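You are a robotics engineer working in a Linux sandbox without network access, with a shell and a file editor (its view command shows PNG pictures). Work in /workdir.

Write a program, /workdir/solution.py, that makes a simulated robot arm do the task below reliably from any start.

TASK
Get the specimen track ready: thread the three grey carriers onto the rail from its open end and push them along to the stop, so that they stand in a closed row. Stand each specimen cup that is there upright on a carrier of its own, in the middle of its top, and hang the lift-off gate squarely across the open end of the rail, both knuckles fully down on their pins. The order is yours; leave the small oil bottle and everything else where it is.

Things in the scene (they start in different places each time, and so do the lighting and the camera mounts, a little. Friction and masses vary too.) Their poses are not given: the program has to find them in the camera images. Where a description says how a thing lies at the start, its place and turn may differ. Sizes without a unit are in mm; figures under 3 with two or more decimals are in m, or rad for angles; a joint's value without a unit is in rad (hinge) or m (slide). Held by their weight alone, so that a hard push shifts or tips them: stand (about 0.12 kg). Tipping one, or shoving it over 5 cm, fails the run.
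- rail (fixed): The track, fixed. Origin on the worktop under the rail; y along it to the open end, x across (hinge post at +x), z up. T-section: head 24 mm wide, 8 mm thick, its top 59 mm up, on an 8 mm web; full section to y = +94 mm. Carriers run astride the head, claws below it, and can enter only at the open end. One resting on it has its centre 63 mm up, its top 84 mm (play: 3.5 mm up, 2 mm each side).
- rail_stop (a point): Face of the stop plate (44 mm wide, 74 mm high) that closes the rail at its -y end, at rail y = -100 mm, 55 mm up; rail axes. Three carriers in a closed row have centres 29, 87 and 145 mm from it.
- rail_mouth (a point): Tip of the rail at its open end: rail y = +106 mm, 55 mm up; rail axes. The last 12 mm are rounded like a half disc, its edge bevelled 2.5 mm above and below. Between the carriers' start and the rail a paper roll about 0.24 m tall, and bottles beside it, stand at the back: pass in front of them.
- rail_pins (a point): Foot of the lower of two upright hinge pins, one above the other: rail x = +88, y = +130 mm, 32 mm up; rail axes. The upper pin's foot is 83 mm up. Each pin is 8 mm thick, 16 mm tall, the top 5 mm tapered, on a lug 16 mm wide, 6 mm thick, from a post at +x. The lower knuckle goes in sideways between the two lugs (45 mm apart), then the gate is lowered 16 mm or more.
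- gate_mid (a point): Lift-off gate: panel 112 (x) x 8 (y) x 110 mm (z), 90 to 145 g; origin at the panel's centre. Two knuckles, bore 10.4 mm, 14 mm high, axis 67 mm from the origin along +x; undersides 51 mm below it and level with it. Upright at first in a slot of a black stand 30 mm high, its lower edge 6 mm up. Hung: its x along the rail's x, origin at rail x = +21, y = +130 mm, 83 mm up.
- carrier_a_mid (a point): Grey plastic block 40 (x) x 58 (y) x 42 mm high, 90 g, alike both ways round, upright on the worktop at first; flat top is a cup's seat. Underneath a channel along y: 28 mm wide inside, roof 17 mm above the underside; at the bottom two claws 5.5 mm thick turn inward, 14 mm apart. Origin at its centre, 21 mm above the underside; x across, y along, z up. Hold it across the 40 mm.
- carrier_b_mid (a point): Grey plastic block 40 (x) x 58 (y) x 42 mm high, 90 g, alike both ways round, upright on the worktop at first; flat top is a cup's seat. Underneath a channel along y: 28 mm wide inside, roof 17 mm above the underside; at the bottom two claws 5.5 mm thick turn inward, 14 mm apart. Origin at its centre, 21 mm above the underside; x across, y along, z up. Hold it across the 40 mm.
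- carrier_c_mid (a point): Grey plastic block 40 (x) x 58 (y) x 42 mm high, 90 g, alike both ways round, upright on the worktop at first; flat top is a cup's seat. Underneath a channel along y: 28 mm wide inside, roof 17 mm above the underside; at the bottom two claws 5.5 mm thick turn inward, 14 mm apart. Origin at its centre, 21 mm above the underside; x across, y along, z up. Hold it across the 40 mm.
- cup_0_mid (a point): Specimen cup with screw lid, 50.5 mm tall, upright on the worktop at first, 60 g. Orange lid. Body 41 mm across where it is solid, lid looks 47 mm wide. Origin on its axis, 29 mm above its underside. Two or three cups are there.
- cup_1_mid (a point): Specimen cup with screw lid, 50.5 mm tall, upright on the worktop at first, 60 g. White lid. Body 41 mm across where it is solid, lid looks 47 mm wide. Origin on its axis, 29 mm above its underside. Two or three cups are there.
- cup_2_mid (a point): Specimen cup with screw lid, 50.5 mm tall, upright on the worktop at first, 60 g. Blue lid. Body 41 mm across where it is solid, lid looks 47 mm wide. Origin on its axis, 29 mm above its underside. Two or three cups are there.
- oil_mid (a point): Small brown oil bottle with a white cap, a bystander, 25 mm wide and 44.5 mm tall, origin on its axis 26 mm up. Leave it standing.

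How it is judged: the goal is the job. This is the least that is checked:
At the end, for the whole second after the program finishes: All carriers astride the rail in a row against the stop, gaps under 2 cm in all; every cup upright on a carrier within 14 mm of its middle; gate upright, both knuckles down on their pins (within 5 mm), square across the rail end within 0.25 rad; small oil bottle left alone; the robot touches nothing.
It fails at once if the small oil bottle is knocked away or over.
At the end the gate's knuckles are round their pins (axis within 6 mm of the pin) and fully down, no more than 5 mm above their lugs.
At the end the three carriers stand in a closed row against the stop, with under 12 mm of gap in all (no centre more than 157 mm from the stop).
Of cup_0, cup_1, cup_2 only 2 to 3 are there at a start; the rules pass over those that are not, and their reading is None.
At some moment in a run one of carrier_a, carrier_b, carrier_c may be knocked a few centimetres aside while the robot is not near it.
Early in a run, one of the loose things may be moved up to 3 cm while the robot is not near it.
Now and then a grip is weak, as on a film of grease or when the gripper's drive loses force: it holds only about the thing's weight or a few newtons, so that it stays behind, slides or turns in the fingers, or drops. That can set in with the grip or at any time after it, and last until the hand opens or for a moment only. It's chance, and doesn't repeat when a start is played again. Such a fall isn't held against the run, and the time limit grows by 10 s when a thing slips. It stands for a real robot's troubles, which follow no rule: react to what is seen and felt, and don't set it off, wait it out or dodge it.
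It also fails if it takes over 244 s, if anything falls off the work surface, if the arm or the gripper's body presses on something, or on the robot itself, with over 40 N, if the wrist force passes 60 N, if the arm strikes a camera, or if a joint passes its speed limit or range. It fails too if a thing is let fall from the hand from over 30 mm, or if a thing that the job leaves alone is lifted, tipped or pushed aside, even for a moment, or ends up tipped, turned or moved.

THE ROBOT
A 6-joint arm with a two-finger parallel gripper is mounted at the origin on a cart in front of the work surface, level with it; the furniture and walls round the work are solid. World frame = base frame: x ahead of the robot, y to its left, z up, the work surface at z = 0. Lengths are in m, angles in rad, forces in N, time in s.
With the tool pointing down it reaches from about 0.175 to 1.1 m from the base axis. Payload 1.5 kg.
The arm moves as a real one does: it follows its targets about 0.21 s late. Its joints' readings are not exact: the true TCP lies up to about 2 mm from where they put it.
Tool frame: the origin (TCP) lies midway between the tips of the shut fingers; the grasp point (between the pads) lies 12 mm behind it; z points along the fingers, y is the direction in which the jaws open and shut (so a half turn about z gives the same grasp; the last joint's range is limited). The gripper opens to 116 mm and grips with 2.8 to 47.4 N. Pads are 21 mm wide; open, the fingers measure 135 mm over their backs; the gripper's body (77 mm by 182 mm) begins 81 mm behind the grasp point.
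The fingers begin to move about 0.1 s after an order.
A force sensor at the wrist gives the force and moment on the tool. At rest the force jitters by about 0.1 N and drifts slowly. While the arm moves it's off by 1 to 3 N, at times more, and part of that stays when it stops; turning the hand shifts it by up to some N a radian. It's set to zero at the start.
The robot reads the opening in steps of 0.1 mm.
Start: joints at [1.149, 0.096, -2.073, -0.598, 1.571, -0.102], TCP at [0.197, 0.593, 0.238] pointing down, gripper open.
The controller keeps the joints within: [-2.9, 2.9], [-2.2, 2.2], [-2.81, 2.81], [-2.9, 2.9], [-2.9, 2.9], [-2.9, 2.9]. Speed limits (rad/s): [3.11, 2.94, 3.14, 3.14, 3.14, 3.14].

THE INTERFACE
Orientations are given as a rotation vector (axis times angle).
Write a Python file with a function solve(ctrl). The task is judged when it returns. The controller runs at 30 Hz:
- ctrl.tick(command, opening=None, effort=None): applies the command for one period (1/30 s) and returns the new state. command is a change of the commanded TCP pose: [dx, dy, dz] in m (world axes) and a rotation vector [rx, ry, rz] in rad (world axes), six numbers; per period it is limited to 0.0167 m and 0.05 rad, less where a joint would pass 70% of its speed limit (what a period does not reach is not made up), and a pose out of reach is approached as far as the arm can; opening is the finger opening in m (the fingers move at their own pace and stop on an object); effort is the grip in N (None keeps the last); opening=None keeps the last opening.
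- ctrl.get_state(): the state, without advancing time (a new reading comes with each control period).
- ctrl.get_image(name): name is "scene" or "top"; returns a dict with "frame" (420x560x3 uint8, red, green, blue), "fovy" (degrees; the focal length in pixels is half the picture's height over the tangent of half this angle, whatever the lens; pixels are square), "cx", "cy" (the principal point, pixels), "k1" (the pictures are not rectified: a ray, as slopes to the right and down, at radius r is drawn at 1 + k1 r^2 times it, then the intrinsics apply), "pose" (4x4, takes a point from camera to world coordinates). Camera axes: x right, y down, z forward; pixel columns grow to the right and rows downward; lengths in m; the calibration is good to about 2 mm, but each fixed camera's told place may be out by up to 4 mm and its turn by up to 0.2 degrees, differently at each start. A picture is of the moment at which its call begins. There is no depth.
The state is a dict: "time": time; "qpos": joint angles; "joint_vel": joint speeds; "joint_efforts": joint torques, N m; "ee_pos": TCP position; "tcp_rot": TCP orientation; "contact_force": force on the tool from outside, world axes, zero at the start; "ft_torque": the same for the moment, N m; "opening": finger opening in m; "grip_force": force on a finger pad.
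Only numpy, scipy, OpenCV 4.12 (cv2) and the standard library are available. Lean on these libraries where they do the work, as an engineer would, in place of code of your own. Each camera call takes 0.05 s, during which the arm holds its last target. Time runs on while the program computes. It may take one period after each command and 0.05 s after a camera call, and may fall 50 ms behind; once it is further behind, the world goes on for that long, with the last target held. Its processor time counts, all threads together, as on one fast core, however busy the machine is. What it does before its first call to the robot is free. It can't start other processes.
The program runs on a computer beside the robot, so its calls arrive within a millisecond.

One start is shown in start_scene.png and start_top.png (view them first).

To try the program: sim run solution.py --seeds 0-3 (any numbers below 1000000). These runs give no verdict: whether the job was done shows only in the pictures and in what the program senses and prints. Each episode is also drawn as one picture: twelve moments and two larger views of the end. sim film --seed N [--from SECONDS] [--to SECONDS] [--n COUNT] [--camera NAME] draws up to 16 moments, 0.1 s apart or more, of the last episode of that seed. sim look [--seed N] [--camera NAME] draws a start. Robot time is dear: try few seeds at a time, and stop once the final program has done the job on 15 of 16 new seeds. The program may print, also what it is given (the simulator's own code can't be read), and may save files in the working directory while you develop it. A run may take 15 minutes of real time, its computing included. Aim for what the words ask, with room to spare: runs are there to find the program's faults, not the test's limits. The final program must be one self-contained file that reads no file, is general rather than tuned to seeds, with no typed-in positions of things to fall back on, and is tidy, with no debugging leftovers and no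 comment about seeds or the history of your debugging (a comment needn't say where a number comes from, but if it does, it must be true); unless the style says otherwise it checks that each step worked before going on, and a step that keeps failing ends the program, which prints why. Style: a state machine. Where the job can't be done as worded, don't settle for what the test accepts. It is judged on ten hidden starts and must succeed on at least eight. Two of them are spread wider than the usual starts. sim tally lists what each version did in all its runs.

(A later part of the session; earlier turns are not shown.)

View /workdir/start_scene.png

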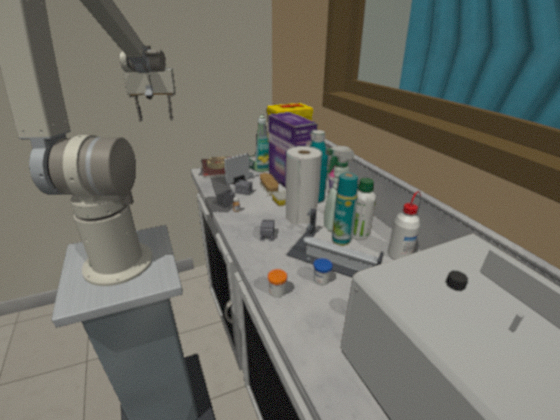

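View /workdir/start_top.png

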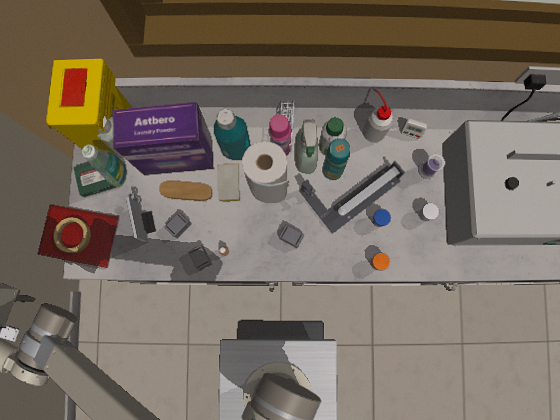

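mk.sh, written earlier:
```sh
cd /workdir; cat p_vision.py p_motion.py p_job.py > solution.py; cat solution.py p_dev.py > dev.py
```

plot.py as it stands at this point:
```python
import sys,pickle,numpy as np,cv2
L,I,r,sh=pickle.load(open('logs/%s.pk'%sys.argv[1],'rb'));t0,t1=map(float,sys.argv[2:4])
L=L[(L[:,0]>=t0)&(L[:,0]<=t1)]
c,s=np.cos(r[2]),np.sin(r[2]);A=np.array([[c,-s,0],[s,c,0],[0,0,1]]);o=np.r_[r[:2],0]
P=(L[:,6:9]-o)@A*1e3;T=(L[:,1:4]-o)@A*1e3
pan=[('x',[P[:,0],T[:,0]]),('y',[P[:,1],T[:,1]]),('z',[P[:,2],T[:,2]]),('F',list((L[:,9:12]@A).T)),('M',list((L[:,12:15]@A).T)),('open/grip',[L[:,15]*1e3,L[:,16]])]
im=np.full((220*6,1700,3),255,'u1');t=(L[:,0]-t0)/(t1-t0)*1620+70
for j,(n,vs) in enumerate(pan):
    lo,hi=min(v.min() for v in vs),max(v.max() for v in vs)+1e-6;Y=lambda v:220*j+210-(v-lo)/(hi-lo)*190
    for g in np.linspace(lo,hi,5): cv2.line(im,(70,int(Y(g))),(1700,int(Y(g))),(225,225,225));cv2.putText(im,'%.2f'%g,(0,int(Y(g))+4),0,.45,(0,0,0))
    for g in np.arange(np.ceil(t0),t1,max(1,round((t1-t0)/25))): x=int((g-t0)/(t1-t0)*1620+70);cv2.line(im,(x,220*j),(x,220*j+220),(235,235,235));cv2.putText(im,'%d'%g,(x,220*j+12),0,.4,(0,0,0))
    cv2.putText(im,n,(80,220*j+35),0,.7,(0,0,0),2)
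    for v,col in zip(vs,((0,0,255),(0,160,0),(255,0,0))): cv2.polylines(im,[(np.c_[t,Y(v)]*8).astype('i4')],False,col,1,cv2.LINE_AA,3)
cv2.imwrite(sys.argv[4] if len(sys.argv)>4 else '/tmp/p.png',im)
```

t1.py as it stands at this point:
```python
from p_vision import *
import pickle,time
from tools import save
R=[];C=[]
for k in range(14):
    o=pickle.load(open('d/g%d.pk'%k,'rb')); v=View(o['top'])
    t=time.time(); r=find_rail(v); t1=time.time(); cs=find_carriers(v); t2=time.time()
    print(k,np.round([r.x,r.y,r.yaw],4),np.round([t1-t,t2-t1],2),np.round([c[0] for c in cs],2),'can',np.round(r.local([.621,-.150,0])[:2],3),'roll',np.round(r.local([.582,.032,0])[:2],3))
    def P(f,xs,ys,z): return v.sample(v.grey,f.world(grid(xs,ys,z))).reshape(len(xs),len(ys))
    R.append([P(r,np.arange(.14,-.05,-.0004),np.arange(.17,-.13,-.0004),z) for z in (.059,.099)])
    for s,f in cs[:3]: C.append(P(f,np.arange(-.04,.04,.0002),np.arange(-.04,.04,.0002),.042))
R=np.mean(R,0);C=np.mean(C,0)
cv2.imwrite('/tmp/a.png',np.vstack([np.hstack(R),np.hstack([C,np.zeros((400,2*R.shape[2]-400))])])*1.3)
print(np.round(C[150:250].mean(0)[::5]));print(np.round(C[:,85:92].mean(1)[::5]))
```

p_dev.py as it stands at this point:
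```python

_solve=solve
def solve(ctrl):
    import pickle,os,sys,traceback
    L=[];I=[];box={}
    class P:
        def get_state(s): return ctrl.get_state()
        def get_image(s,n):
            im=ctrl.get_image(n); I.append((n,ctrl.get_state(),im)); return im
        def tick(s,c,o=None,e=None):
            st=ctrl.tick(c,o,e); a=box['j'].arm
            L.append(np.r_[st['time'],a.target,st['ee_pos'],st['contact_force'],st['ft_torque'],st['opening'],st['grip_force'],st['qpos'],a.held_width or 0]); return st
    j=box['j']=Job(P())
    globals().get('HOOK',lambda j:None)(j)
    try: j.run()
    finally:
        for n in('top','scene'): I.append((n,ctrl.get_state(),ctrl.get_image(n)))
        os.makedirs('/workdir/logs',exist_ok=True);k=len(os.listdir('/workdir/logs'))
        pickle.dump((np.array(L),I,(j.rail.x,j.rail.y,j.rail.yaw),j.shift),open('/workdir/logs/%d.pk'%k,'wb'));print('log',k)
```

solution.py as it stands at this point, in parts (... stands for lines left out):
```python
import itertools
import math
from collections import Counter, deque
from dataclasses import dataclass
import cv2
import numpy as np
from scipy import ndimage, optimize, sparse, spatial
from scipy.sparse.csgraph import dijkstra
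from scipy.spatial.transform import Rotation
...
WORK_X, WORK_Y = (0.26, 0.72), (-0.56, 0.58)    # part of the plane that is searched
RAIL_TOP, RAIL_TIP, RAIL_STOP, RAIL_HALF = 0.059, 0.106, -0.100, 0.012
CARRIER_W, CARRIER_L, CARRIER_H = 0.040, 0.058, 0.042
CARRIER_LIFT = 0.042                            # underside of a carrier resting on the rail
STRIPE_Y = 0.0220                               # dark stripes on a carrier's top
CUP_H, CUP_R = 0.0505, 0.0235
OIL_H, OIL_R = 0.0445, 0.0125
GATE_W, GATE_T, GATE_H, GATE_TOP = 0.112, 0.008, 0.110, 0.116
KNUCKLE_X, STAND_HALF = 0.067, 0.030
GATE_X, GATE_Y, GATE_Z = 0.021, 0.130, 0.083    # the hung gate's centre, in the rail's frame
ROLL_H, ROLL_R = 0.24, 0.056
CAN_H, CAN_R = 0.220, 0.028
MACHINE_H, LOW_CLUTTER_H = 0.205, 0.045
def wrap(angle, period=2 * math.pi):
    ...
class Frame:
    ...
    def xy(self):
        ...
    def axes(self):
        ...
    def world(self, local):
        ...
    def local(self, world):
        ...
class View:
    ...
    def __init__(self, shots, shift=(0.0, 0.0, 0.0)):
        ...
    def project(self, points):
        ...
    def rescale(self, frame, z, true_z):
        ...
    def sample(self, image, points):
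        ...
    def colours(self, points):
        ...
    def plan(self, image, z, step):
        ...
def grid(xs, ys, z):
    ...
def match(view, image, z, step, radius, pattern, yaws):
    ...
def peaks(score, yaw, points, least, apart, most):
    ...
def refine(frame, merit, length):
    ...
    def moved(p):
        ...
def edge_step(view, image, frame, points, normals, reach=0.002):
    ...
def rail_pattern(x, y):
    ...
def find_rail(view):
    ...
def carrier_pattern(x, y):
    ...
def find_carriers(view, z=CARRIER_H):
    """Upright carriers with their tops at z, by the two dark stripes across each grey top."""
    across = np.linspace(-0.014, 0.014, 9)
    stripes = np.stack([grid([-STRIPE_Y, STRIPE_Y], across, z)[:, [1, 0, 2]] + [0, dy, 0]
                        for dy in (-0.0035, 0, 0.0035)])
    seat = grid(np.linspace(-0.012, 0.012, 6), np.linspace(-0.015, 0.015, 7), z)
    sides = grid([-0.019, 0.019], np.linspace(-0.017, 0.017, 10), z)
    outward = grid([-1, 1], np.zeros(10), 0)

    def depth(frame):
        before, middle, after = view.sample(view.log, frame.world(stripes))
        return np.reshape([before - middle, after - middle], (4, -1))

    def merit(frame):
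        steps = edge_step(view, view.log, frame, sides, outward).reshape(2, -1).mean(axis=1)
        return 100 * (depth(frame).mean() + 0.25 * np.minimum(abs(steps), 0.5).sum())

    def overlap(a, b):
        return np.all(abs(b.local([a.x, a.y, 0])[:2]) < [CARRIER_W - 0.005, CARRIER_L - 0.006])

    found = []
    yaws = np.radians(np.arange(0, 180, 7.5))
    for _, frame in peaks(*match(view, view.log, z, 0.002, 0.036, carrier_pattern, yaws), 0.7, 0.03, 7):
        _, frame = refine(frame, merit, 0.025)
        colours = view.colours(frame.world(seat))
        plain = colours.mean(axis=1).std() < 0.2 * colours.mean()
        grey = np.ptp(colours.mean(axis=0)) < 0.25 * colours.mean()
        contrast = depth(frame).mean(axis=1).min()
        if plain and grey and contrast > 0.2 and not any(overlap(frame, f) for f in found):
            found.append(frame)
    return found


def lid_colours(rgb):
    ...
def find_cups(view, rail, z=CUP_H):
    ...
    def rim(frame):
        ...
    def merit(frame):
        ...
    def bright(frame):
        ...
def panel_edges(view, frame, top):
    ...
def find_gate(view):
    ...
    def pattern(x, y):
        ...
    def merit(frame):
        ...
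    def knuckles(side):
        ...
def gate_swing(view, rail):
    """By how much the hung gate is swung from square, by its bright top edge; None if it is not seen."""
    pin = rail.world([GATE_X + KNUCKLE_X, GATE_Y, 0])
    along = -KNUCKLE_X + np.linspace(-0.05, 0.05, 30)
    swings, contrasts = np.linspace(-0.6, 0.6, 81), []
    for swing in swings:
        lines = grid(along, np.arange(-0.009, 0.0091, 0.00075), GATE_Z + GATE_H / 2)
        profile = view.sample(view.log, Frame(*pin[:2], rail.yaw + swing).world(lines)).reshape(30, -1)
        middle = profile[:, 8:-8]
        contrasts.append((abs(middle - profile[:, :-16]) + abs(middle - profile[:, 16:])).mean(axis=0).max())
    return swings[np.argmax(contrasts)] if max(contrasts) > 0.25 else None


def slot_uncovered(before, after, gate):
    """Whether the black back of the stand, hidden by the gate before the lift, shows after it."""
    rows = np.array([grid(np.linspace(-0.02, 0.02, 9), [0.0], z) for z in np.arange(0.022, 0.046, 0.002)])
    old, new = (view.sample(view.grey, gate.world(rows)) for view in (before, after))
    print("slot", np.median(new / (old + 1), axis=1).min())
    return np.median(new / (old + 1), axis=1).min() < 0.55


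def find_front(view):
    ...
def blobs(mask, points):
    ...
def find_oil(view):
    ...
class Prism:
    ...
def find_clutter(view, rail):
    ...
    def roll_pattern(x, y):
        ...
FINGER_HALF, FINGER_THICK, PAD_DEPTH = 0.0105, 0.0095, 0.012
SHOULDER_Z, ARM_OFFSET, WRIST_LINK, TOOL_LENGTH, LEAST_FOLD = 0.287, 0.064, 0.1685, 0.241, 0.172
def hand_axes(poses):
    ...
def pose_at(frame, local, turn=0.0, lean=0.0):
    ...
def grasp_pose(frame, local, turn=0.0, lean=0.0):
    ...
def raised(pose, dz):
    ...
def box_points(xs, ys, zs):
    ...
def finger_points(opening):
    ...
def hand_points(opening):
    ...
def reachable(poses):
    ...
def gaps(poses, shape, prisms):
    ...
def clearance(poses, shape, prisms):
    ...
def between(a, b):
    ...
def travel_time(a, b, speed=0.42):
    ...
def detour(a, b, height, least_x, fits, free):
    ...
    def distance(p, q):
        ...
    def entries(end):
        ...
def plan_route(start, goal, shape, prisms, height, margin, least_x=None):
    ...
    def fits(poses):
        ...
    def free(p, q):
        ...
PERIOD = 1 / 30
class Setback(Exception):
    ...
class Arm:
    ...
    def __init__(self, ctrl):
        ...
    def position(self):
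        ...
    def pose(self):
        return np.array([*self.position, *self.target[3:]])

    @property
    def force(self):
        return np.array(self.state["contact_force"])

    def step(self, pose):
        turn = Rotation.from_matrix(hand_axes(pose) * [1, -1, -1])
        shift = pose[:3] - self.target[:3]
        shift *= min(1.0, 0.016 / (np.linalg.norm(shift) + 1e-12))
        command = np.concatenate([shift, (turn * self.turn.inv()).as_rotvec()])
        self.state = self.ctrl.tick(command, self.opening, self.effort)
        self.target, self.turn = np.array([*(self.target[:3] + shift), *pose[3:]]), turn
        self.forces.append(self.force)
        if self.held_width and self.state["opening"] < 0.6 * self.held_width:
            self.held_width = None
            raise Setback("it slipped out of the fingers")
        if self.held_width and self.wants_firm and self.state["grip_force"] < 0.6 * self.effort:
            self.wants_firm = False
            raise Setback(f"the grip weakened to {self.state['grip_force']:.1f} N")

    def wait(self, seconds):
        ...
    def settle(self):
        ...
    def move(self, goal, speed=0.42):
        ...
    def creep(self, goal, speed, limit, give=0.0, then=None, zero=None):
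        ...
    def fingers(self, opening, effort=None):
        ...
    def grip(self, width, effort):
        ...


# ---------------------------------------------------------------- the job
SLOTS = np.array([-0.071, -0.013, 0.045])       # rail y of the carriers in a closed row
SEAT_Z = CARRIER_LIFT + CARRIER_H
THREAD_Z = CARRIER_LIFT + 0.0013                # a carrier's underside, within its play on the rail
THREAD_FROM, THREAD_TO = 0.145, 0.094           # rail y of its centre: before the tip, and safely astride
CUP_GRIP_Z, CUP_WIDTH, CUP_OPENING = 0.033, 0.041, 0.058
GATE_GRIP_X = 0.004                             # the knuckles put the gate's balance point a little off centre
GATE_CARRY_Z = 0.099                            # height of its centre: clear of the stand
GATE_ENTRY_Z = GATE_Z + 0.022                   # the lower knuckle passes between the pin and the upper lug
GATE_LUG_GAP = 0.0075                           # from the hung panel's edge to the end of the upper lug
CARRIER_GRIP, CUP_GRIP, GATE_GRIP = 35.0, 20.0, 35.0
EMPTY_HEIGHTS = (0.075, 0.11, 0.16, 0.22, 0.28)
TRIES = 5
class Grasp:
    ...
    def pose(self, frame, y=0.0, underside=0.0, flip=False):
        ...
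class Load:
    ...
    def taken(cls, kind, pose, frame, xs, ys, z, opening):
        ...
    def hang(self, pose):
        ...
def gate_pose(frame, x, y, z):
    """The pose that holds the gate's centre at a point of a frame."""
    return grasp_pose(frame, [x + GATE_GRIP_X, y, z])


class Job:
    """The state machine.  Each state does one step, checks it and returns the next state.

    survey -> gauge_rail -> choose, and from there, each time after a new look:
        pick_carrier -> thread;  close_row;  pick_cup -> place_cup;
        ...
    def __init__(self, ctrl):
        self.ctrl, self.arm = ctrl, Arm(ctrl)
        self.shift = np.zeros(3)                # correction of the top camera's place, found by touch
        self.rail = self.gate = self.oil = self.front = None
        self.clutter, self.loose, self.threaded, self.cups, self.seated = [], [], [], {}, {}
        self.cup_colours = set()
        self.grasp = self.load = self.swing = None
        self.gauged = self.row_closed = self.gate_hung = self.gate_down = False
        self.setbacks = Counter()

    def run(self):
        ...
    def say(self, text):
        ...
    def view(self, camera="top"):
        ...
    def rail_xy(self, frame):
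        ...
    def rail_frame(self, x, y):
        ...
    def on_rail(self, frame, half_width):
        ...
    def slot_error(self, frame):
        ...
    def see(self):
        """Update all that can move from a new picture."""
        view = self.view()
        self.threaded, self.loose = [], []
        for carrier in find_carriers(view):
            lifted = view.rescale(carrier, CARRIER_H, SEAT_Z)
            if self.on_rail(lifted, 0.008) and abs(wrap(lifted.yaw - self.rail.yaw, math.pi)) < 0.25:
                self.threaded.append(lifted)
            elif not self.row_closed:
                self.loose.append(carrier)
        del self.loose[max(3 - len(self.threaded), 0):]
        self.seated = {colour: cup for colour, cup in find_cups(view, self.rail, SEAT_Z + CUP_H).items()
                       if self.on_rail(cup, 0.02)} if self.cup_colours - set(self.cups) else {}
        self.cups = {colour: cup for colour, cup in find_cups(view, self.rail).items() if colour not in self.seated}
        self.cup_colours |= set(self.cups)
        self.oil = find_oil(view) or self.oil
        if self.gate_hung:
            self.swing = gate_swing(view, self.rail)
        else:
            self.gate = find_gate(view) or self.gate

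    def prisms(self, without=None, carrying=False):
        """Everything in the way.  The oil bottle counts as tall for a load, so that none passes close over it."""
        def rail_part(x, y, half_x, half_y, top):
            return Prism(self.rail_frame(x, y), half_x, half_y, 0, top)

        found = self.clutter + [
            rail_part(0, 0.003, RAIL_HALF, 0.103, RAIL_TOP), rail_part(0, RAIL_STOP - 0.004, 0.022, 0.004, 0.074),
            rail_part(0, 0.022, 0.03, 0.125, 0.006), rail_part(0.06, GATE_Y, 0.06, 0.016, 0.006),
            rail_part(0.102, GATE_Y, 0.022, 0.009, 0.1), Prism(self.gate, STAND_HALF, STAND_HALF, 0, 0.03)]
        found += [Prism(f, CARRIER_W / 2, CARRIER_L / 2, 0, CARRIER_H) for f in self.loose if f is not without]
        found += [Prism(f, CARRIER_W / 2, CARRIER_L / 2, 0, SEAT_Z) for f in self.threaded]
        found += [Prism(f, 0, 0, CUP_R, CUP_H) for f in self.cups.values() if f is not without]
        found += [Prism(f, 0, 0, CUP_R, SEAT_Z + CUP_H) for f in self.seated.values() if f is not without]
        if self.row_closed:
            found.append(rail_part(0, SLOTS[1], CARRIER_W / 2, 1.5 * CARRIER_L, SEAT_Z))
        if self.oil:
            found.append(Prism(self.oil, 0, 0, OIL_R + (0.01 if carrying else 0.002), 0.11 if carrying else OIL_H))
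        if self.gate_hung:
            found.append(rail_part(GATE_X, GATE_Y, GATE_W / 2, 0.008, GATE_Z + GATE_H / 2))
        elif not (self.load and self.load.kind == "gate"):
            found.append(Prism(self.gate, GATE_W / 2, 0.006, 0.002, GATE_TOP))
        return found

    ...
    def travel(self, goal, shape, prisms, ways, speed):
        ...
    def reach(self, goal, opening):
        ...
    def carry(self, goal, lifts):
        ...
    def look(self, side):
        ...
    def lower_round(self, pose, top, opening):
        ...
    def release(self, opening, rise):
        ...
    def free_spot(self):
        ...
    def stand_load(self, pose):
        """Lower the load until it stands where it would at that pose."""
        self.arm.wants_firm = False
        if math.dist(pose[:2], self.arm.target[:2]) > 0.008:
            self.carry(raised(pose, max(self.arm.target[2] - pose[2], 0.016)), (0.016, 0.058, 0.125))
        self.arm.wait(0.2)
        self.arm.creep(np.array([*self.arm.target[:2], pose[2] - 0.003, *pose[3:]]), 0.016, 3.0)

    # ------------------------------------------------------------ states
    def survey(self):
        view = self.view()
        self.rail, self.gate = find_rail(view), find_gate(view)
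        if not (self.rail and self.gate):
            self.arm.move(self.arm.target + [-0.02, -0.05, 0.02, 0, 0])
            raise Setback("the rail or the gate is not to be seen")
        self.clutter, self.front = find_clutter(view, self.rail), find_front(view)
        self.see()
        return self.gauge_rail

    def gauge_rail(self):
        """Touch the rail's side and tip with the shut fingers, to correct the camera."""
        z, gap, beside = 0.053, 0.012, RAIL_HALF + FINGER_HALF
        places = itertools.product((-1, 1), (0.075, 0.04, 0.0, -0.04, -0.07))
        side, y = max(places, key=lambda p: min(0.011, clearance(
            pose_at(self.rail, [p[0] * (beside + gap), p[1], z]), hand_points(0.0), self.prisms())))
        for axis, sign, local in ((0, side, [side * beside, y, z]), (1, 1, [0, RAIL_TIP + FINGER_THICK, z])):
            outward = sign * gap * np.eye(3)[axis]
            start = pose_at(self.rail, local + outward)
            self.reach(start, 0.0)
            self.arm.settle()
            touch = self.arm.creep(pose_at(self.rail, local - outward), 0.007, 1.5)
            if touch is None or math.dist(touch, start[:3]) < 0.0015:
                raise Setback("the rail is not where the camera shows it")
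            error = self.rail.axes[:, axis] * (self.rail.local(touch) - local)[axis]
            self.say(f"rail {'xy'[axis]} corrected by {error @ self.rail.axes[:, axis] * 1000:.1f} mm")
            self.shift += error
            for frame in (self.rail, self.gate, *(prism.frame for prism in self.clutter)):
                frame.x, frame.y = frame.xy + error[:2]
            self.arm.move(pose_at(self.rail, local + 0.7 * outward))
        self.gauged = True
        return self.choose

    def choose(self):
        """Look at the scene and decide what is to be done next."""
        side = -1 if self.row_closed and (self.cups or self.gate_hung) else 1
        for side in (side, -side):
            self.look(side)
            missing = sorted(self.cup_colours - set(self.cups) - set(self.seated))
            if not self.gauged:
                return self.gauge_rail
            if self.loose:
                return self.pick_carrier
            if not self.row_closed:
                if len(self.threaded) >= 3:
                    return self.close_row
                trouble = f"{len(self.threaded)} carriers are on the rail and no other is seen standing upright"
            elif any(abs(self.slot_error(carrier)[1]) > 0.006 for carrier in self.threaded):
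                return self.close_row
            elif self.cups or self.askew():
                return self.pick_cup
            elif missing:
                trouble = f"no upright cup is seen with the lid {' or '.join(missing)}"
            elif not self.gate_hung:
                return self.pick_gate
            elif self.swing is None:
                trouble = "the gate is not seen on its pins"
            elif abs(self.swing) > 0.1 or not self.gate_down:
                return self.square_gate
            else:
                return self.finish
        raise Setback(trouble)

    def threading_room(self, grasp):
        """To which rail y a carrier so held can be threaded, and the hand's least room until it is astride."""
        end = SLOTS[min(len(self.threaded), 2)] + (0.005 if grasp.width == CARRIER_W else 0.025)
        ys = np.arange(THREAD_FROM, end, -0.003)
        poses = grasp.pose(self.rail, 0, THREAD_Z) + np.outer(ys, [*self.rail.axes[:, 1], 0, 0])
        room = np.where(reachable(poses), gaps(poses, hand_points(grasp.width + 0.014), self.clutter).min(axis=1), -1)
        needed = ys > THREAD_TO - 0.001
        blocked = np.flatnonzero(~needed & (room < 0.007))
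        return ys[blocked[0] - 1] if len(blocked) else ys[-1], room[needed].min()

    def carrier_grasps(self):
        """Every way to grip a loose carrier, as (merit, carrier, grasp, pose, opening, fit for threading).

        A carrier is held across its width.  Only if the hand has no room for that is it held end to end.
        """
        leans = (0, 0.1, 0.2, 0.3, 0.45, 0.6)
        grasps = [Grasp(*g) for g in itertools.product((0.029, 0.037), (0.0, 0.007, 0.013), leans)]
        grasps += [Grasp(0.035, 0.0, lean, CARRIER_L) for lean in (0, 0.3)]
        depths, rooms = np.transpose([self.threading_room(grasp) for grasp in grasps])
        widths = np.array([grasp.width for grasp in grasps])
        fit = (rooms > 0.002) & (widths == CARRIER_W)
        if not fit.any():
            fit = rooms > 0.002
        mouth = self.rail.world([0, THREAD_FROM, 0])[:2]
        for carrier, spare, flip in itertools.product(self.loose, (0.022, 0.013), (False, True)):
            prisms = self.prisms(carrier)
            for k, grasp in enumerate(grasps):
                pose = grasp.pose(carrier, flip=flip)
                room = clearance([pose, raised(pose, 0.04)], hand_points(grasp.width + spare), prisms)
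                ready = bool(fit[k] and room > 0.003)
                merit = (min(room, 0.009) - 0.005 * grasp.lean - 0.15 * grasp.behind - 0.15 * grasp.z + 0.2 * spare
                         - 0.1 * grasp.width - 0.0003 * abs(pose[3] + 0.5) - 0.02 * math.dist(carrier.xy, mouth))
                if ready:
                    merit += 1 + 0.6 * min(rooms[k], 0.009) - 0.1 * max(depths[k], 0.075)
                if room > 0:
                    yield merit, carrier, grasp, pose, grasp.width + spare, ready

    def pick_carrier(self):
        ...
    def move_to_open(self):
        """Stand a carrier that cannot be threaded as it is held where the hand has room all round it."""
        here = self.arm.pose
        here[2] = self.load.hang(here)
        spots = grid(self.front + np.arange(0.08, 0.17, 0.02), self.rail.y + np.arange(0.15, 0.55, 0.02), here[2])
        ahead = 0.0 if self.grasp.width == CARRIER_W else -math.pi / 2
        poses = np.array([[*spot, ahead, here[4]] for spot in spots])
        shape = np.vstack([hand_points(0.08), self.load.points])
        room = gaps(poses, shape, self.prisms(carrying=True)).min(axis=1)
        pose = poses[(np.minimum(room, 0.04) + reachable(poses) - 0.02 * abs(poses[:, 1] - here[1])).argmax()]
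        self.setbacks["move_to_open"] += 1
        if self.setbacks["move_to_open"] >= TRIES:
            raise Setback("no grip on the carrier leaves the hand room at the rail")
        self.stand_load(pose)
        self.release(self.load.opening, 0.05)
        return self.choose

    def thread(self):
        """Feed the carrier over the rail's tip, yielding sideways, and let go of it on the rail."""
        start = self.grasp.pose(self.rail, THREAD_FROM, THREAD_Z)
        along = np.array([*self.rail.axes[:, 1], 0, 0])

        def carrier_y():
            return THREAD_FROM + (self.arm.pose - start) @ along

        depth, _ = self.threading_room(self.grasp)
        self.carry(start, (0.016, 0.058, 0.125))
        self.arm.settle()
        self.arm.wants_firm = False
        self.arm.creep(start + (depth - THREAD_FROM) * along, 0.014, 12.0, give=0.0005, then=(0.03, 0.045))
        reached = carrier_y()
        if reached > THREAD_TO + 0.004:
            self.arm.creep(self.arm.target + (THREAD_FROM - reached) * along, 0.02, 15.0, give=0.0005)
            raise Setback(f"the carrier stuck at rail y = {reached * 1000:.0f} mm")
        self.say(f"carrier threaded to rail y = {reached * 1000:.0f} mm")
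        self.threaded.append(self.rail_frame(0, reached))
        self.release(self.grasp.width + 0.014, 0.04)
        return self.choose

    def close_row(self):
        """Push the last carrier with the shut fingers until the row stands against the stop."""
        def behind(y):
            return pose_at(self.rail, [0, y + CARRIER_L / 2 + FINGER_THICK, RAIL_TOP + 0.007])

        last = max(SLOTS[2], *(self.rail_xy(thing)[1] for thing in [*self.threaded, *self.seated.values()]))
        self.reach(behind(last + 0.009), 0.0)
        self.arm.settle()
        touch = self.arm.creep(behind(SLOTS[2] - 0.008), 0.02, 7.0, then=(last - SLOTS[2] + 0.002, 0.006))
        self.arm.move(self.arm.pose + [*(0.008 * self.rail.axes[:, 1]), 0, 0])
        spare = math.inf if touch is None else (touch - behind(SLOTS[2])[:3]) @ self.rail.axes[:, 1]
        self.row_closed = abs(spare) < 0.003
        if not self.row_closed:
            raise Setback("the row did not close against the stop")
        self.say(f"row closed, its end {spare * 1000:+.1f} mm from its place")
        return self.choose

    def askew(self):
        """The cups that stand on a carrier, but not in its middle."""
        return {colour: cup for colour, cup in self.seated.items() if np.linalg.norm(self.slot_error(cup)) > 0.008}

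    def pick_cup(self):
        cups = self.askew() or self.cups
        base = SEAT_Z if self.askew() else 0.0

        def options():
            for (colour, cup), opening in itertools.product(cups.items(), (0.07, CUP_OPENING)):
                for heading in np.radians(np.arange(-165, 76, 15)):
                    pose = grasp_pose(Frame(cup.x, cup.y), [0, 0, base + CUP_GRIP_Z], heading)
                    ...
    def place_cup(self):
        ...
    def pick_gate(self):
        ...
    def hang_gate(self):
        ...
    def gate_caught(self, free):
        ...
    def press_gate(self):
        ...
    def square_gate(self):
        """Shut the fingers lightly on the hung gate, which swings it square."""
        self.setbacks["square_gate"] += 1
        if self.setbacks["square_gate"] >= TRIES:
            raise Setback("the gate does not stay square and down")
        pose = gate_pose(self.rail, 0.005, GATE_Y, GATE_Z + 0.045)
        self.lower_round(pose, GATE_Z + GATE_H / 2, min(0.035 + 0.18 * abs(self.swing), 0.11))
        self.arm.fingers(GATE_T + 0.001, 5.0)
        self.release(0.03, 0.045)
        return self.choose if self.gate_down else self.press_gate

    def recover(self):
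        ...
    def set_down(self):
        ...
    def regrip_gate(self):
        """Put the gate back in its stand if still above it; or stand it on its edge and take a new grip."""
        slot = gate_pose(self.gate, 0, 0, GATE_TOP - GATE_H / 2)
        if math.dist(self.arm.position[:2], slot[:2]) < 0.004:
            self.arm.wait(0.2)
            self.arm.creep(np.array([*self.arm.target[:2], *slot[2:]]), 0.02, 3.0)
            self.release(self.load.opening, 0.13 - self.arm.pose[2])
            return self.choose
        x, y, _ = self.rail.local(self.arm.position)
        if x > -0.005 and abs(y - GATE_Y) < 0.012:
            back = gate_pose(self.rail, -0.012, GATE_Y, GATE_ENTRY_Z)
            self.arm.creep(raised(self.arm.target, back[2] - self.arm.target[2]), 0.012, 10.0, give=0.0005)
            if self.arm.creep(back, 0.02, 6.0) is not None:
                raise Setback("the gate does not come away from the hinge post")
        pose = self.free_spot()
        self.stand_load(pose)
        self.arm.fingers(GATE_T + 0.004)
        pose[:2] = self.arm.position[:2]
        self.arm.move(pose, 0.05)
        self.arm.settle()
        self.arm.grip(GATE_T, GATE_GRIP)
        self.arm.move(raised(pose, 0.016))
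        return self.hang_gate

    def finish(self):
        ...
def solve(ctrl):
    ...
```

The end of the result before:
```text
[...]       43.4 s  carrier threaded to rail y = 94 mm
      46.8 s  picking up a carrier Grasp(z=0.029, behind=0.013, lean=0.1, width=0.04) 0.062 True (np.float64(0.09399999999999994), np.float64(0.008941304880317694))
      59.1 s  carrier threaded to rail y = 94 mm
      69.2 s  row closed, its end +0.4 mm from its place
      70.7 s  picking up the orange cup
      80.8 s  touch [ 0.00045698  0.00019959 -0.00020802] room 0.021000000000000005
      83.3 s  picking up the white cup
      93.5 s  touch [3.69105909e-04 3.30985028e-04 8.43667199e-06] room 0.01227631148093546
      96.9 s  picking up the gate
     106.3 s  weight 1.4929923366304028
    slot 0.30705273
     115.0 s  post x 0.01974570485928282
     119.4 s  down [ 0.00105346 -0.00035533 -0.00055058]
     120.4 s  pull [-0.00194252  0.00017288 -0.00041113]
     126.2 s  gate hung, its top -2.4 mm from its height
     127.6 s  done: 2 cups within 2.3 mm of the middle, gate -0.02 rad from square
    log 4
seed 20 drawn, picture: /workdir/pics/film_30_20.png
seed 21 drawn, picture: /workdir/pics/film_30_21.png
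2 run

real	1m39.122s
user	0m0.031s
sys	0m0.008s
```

```bash
cd /workdir; cat > shots.py <<'E'
import sys,pickle,numpy as np,cv2
L,I,r,sh=pickle.load(open('logs/%s.pk'%sys.argv[1],'rb'));ts=list(map(float,sys.argv[2:]))
T=[i for i in I if i[0]=='top'];out=[]
for t in ts:
    n,s,im=min(T,key=lambda i:abs(i[1]['time']-t))
    a=cv2.resize(im['frame'][120:300,90:470,::-1],None,fx=2.3,fy=2.3,interpolation=cv2.INTER_CUBIC);cv2.putText(a,'%.1f'%s['time'],(5,25),0,.8,(0,0,255),2);out.append(a)
if len(out)%2: out.append(0*out[0])
cv2.imwrite('/tmp/a.png',np.vstack([np.hstack(out[i:i+2]) for i in range(0,len(out),2)]))
E
python3 shots.py 3 33 51 66 70; python3 plot.py 3 0 66
```

View /tmp/a.png

View /tmp/p.png

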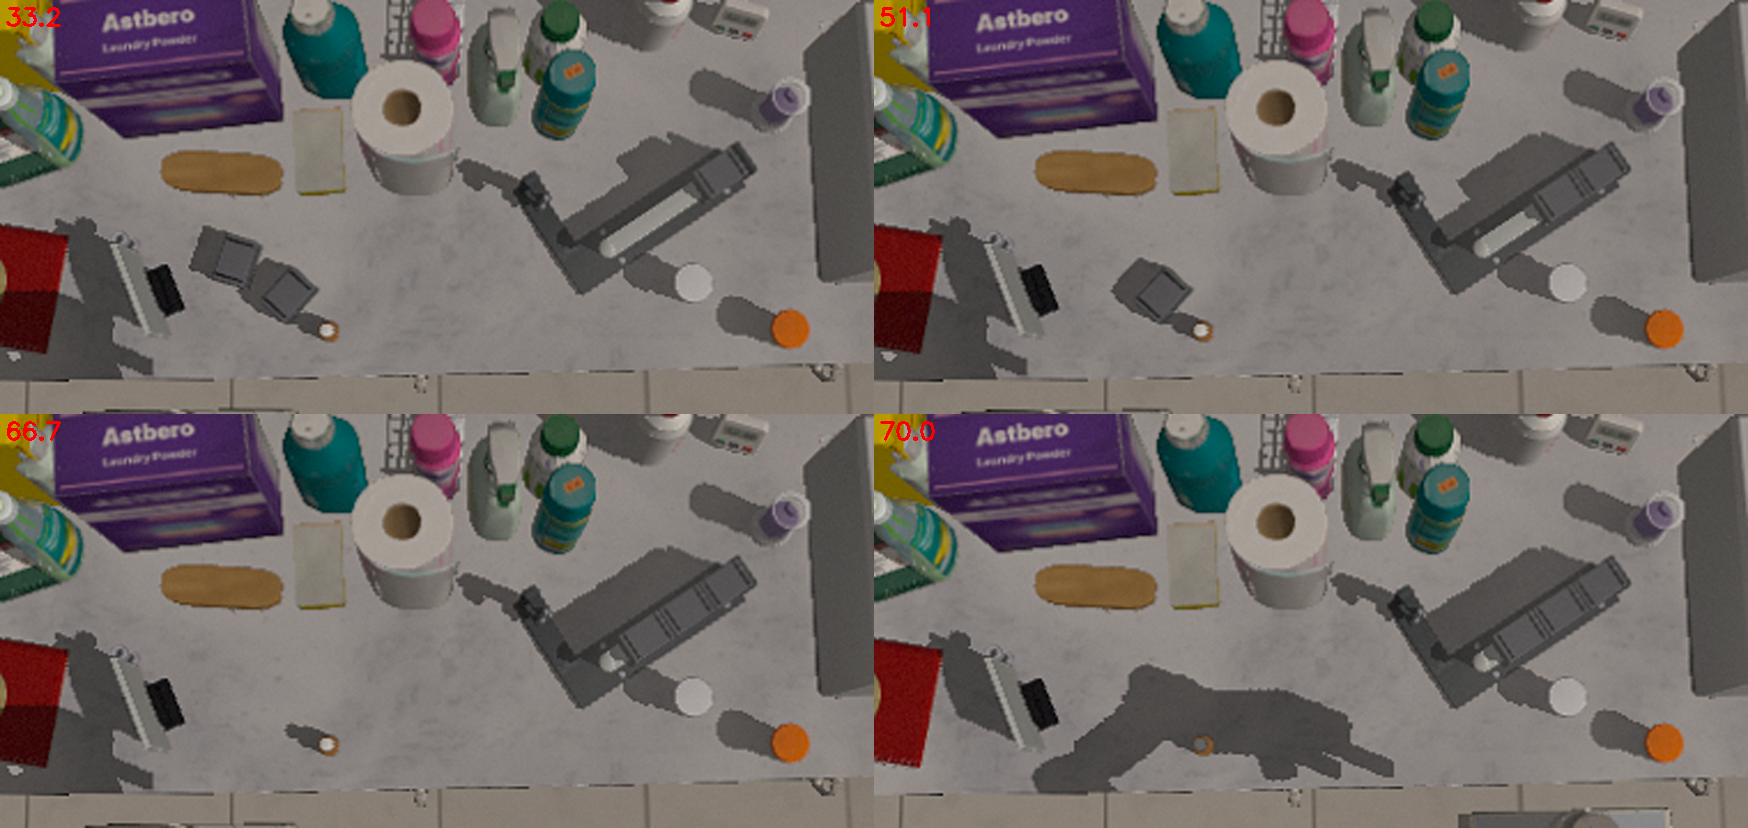

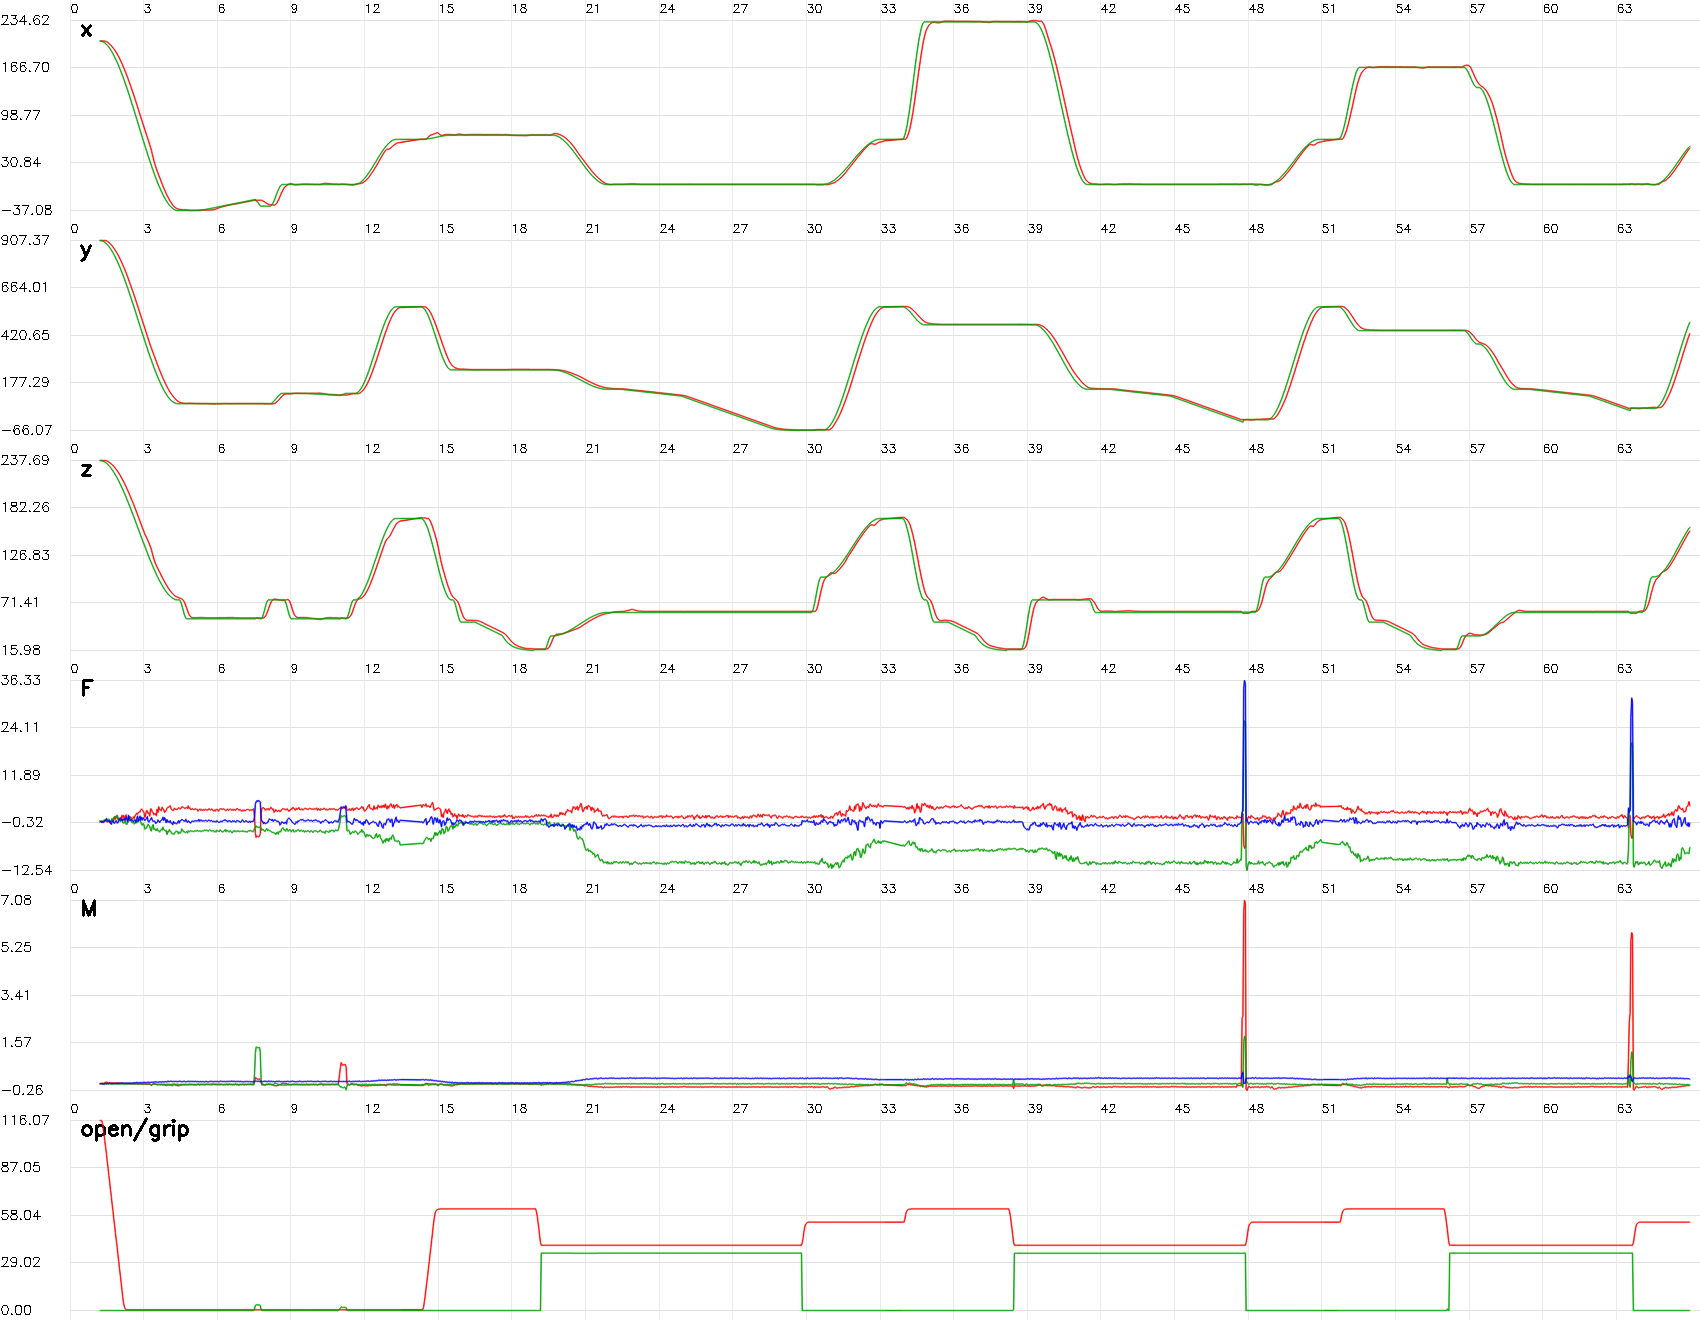

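```bash
cd /workdir; python3 - <<'E'
def rep(a,b):
    global s
    assert s.count(a)==1,(s.count(a),a)
    s=s.replace(a,b)
def between(a,b,new):
    global s
    i=s.index(a);j=s.index(b,i);s=s[:i]+new+s[j:]
s=open('p_job.py').read()
rep("CUP_GRIP_Z, CUP_WIDTH","MAKE_WAY = 0.02                                 # a carrier pushed this far leaves room for the next\nCUP_GRIP_Z, CUP_WIDTH")
rep("        self.gauged = self.row_closed = self.gate_hung","        self.mounted = 0                        # carriers put on the rail\n        self.gauged = self.push_due = self.row_closed = self.gate_hung")
rep("pick_carrier -> thread;  close_row;","pick_carrier -> thread or move_to_open;  push_row;")
between("        self.threaded, self.loose = [], []","        self.seated = {colour",'''        carriers = [(carrier, view.rescale(carrier, CARRIER_H, SEAT_Z)) for carrier in find_carriers(view)]
        self.threaded = [lifted for _, lifted in carriers if self.on_rail(lifted, 0.02)]
        self.loose = [carrier for carrier, lifted in carriers if not (self.row_closed or self.on_rail(lifted, 0.02))]
        del self.loose[3:]
''')
rep("        found += [Prism(f, CARRIER_W / 2, CARRIER_L / 2, 0, SEAT_Z) for f in self.threaded]\n","")
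rep('''        if self.row_closed:
            found.append(rail_part(0, SLOTS[1], CARRIER_W / 2, 1.5 * CARRIER_L, SEAT_Z))''','''        if self.mounted:
            end = 0.125 if self.push_due else SLOTS[2] + CARRIER_L / 2
            found.append(rail_part(0, (RAIL_STOP + end) / 2, CARRIER_W / 2, (end - RAIL_STOP) / 2, SEAT_Z))''')
between("            if self.loose:\n                return self.pick_carrier","            elif self.cups or self.askew():",'''            if self.push_due:
                return self.push_row
            if self.loose:
                return self.pick_carrier
            if not self.row_closed:
                trouble = "a carrier is missing from the rail, and none is seen standing upright"
            elif any(abs(self.slot_error(carrier)[1]) > 0.008 for carrier in self.threaded):
                return self.push_row
''')
rep('''        raise Setback(trouble)
''','''        if not self.row_closed and not self.setbacks["push_row"]:
            self.mounted = 3
            return self.push_row
        raise Setback(trouble)
''')
rep("end = SLOTS[min(len(self.threaded), 2)] + (0.005 if","end = SLOTS[min(self.mounted, 2)] + (0.007 if")
rep("1 + 0.6 * min(rooms[k], 0.009) - 0.1 * max(depths[k], 0.075)","1 + 0.6 * min(rooms[k], 0.009) - 0.05 * max(depths[k], 0.075)")
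between("        self.arm.wants_firm = False\n        self.arm.creep(start","    def askew",'''        self.arm.wants_firm = False
        self.mounted, self.push_due = self.mounted + 1, True
        self.arm.creep(start + (depth - THREAD_FROM) * along, 0.014, 12.0, give=0.0005, then=(0.03, 0.035))
        reached = carrier_y()
        if reached > THREAD_TO + 0.004:
            self.arm.creep(self.arm.target + (THREAD_FROM - reached) * along, 0.02, 15.0, give=0.0005)
            self.mounted, self.push_due = self.mounted - 1, False
            raise Setback(f"the carrier stuck at rail y = {reached * 1000:.0f} mm")
        self.say(f"carrier threaded to rail y = {reached * 1000:.0f} mm")
        self.push_due = self.mounted >= 3 or reached > MAKE_WAY or not self.arm.firm
        self.release(self.grasp.width + 0.014, 0.04)
        return self.push_row if self.push_due else self.choose

    def push_row(self):
        """Push the carriers along with the shut fingers: out of the next one's way, or all against the stop."""
        def behind(y):
            return pose_at(self.rail, [0, y + CARRIER_L / 2 + FINGER_THICK, RAIL_TOP + 0.007])

        start = 0.07 if self.gate_hung else 0.135
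        self.reach(behind(start), 0.0)
        self.arm.settle()
        if self.mounted < 3:
            touch = self.arm.creep(behind(MAKE_WAY), 0.028, 7.0)
        else:
            touch = self.arm.creep(behind(SLOTS[2] - 0.008), 0.028, 7.0, then=(start - SLOTS[2] - 0.011, 0.006))
        self.arm.move(self.arm.pose + [*(0.01 * self.rail.axes[:, 1]), 0, 0])
        self.push_due = self.row_closed = False
        if touch is None:
            if self.mounted >= 3:
                self.mounted = 2
                raise Setback("there are fewer than three carriers on the rail")
            return self.choose
        spare = (touch - behind(SLOTS[2])[:3]) @ self.rail.axes[:, 1]
        if abs(spare) > 0.003:
            self.push_due = True
            raise Setback(f"the row stuck {spare * 1000:.0f} mm from its place")
        self.say(f"row closed, its end {spare * 1000:+.1f} mm from its place")
        self.mounted, self.row_closed = 3, True
        return self.choose

''')
rep('''        if self.setbacks["square_gate"] >= TRIES:
            raise Setback("the gate does not stay square and down")
''','''        if self.setbacks["square_gate"] > 2:
            self.say("giving up: the gate does not look square and down after two corrections")
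            return None
''')
rep('''        if self.setbacks["move_to_open"] >= TRIES:
            raise Setback("no grip on the carrier leaves the hand room at the rail")
        self.stand_load(pose)
        self.release(self.load.opening, 0.05)
''','''        self.stand_load(pose)
        self.release(self.load.opening, 0.05)
        if self.setbacks["move_to_open"] >= TRIES:
            raise Setback("no grip on a carrier leaves the hand room at the rail")
''')
open('p_job.py','w').write(s)
s=open('p_motion.py').read()
rep('''    def step(self''','''    @property
    def firm(self):
        return self.state["grip_force"] > 0.6 * self.effort

    def step(self''')
rep('and self.state["grip_force"] < 0.6 * self.effort:','and not self.firm:')
open('p_motion.py','w').write(s)
s=open('p_vision.py').read()
between("        middle = profile[:, 8:-8]","def slot_uncovered",'''        steps = np.array([profile[:, 8:-8] - profile[:, :-16], profile[:, 8:-8] - profile[:, 16:]])
        contrasts.append((steps.min(axis=0) + 0.3 * steps.max(axis=0)).mean(axis=0).max())
    print("swing", max(contrasts))
    return swings[np.argmax(contrasts)] if max(contrasts) > 0.15 else None


''')
open('p_vision.py','w').write(s)
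E
sh mk.sh; python3 - <<'E'
import pickle,numpy as np
src=open('/workdir/solution.py').read().replace("        if plain and grey and contrast","        D.append((round(float(sc),2),round(float(contrast),2),int(plain),int(grey),np.round(frame.xy,2).tolist()))\n        if plain and grey and contrast").replace("for _, frame in peaks(*match(view, view.log, z, 0.002, 0.036, carrier_pattern, yaws), 0.7, 0.03, 7)","for sc, frame in peaks(*match(view, view.log, z, 0.002, 0.036, carrier_pattern, yaws), 0.55, 0.03, 6)")
import types,sys;m=types.ModuleType('m');sys.modules['m']=m;m.D=[];exec(src,m.__dict__)
for k in (3,4,2):
  L,I,r,sh=pickle.load(open('/workdir/logs/%d.pk'%k,'rb'))
  T=[i for i in I if i[0]=='top']
  for n,s,im in T[4:14:2]:
    m.D.clear();m.find_carriers(m.View([im],sh));print(k,round(s['time']),[d for d in m.D if d[1]>.08])
  for n,s,im in (T[2],T[-1]): print(m.gate_swing(m.View([im],sh),m.Frame(*r)))
E
```

```text
3 13 [(0.93, 0.4, 1, 1, [0.43, -0.04]), (0.91, 0.44, 1, 1, [0.41, 0.18]), (0.89, 0.49, 1, 1, [0.45, 0.24])]
3 33 [(0.91, 0.45, 1, 1, [0.41, 0.18]), (0.89, 0.48, 1, 1, [0.45, 0.24]), (0.83, 0.17, 1, 1, [0.55, -0.35])]
3 51 [(0.91, 0.45, 1, 1, [0.41, 0.18]), (0.84, 0.15, 1, 1, [0.55, -0.36]), (0.82, 0.12, 1, 1, [0.52, -0.31])]
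3 67 [(0.83, 0.13, 1, 1, [0.52, -0.31]), (0.83, 0.14, 1, 1, [0.55, -0.36]), (0.83, 0.17, 1, 1, [0.49, -0.26])]
3 70 [(0.83, 0.19, 1, 1, [0.49, -0.26]), (0.83, 0.14, 1, 1, [0.55, -0.36]), (0.83, 0.13, 1, 1, [0.52, -0.31])]
swing 0.0675759
None
swing 0.048469253
None
4 13 [(0.94, 0.45, 1, 1, [0.36, 0.25]), (0.91, 0.39, 1, 1, [0.41, 0.15]), (0.87, 0.3, 1, 1, [0.48, 0.27])]
4 29 [(0.94, 0.44, 1, 1, [0.36, 0.25]), (0.87, 0.29, 1, 1, [0.48, 0.27]), (0.83, 0.41, 1, 1, [0.52, -0.17])]
4 47 [(0.93, 0.47, 1, 1, [0.4, 0.23]), (0.84, 0.36, 1, 1, [0.52, -0.17]), (0.83, 0.24, 1, 1, [0.55, -0.22])]
4 63 [(0.87, 0.47, 1, 1, [0.52, -0.17]), (0.83, 0.36, 1, 1, [0.55, -0.22]), (0.83, 0.39, 1, 1, [0.57, -0.28])]
4 71 [(0.85, 0.37, 1, 1, [0.59, -0.32]), (0.85, 0.39, 1, 1, [0.54, -0.21]), (0.82, 0.33, 1, 1, [0.57, -0.27])]
swing 0.11116869
None
swing 0.8971671
-0.030000000000000027
2 14 [(0.91, 0.56, 1, 1, [0.47, 0.1]), (0.87, 0.43, 1, 1, [0.39, 0.18]), (0.87, 0.67, 1, 1, [0.4, 0.29]), (0.71, 0.25, 1, 1, [0.29, 0.32])]
2 26 [(0.91, 0.57, 1, 1, [0.47, 0.1]), (0.87, 0.72, 1, 1, [0.4, 0.29]), (0.82, 0.46, 1, 1, [0.38, 0.18]), (0.67, 0.11, 1, 1, [0.52, 0.55])]
2 45 [(0.91, 0.56, 1, 1, [0.47, 0.1]), (0.89, 0.47, 1, 1, [0.53, -0.17]), (0.87, 0.69, 1, 1, [0.4, 0.29]), (0.67, 0.13, 1, 1, [0.52, 0.55])]
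2 62 [(0.92, 0.49, 1, 1, [0.53, -0.17]), (0.91, 0.56, 1, 1, [0.47, 0.1]), (0.88, 0.61, 1, 1, [0.55, -0.22])]
2 73 [(0.92, 0.96, 1, 1, [0.39, 0.2]), (0.92, 0.49, 1, 1, [0.53, -0.17]), (0.88, 0.6, 1, 1, [0.55, -0.22]), (0.67, 0.12, 1, 1, [0.52, 0.55])]
swing 0.16019545
0.030000000000000027
swing 0.71464276
-0.015000000000000013
```

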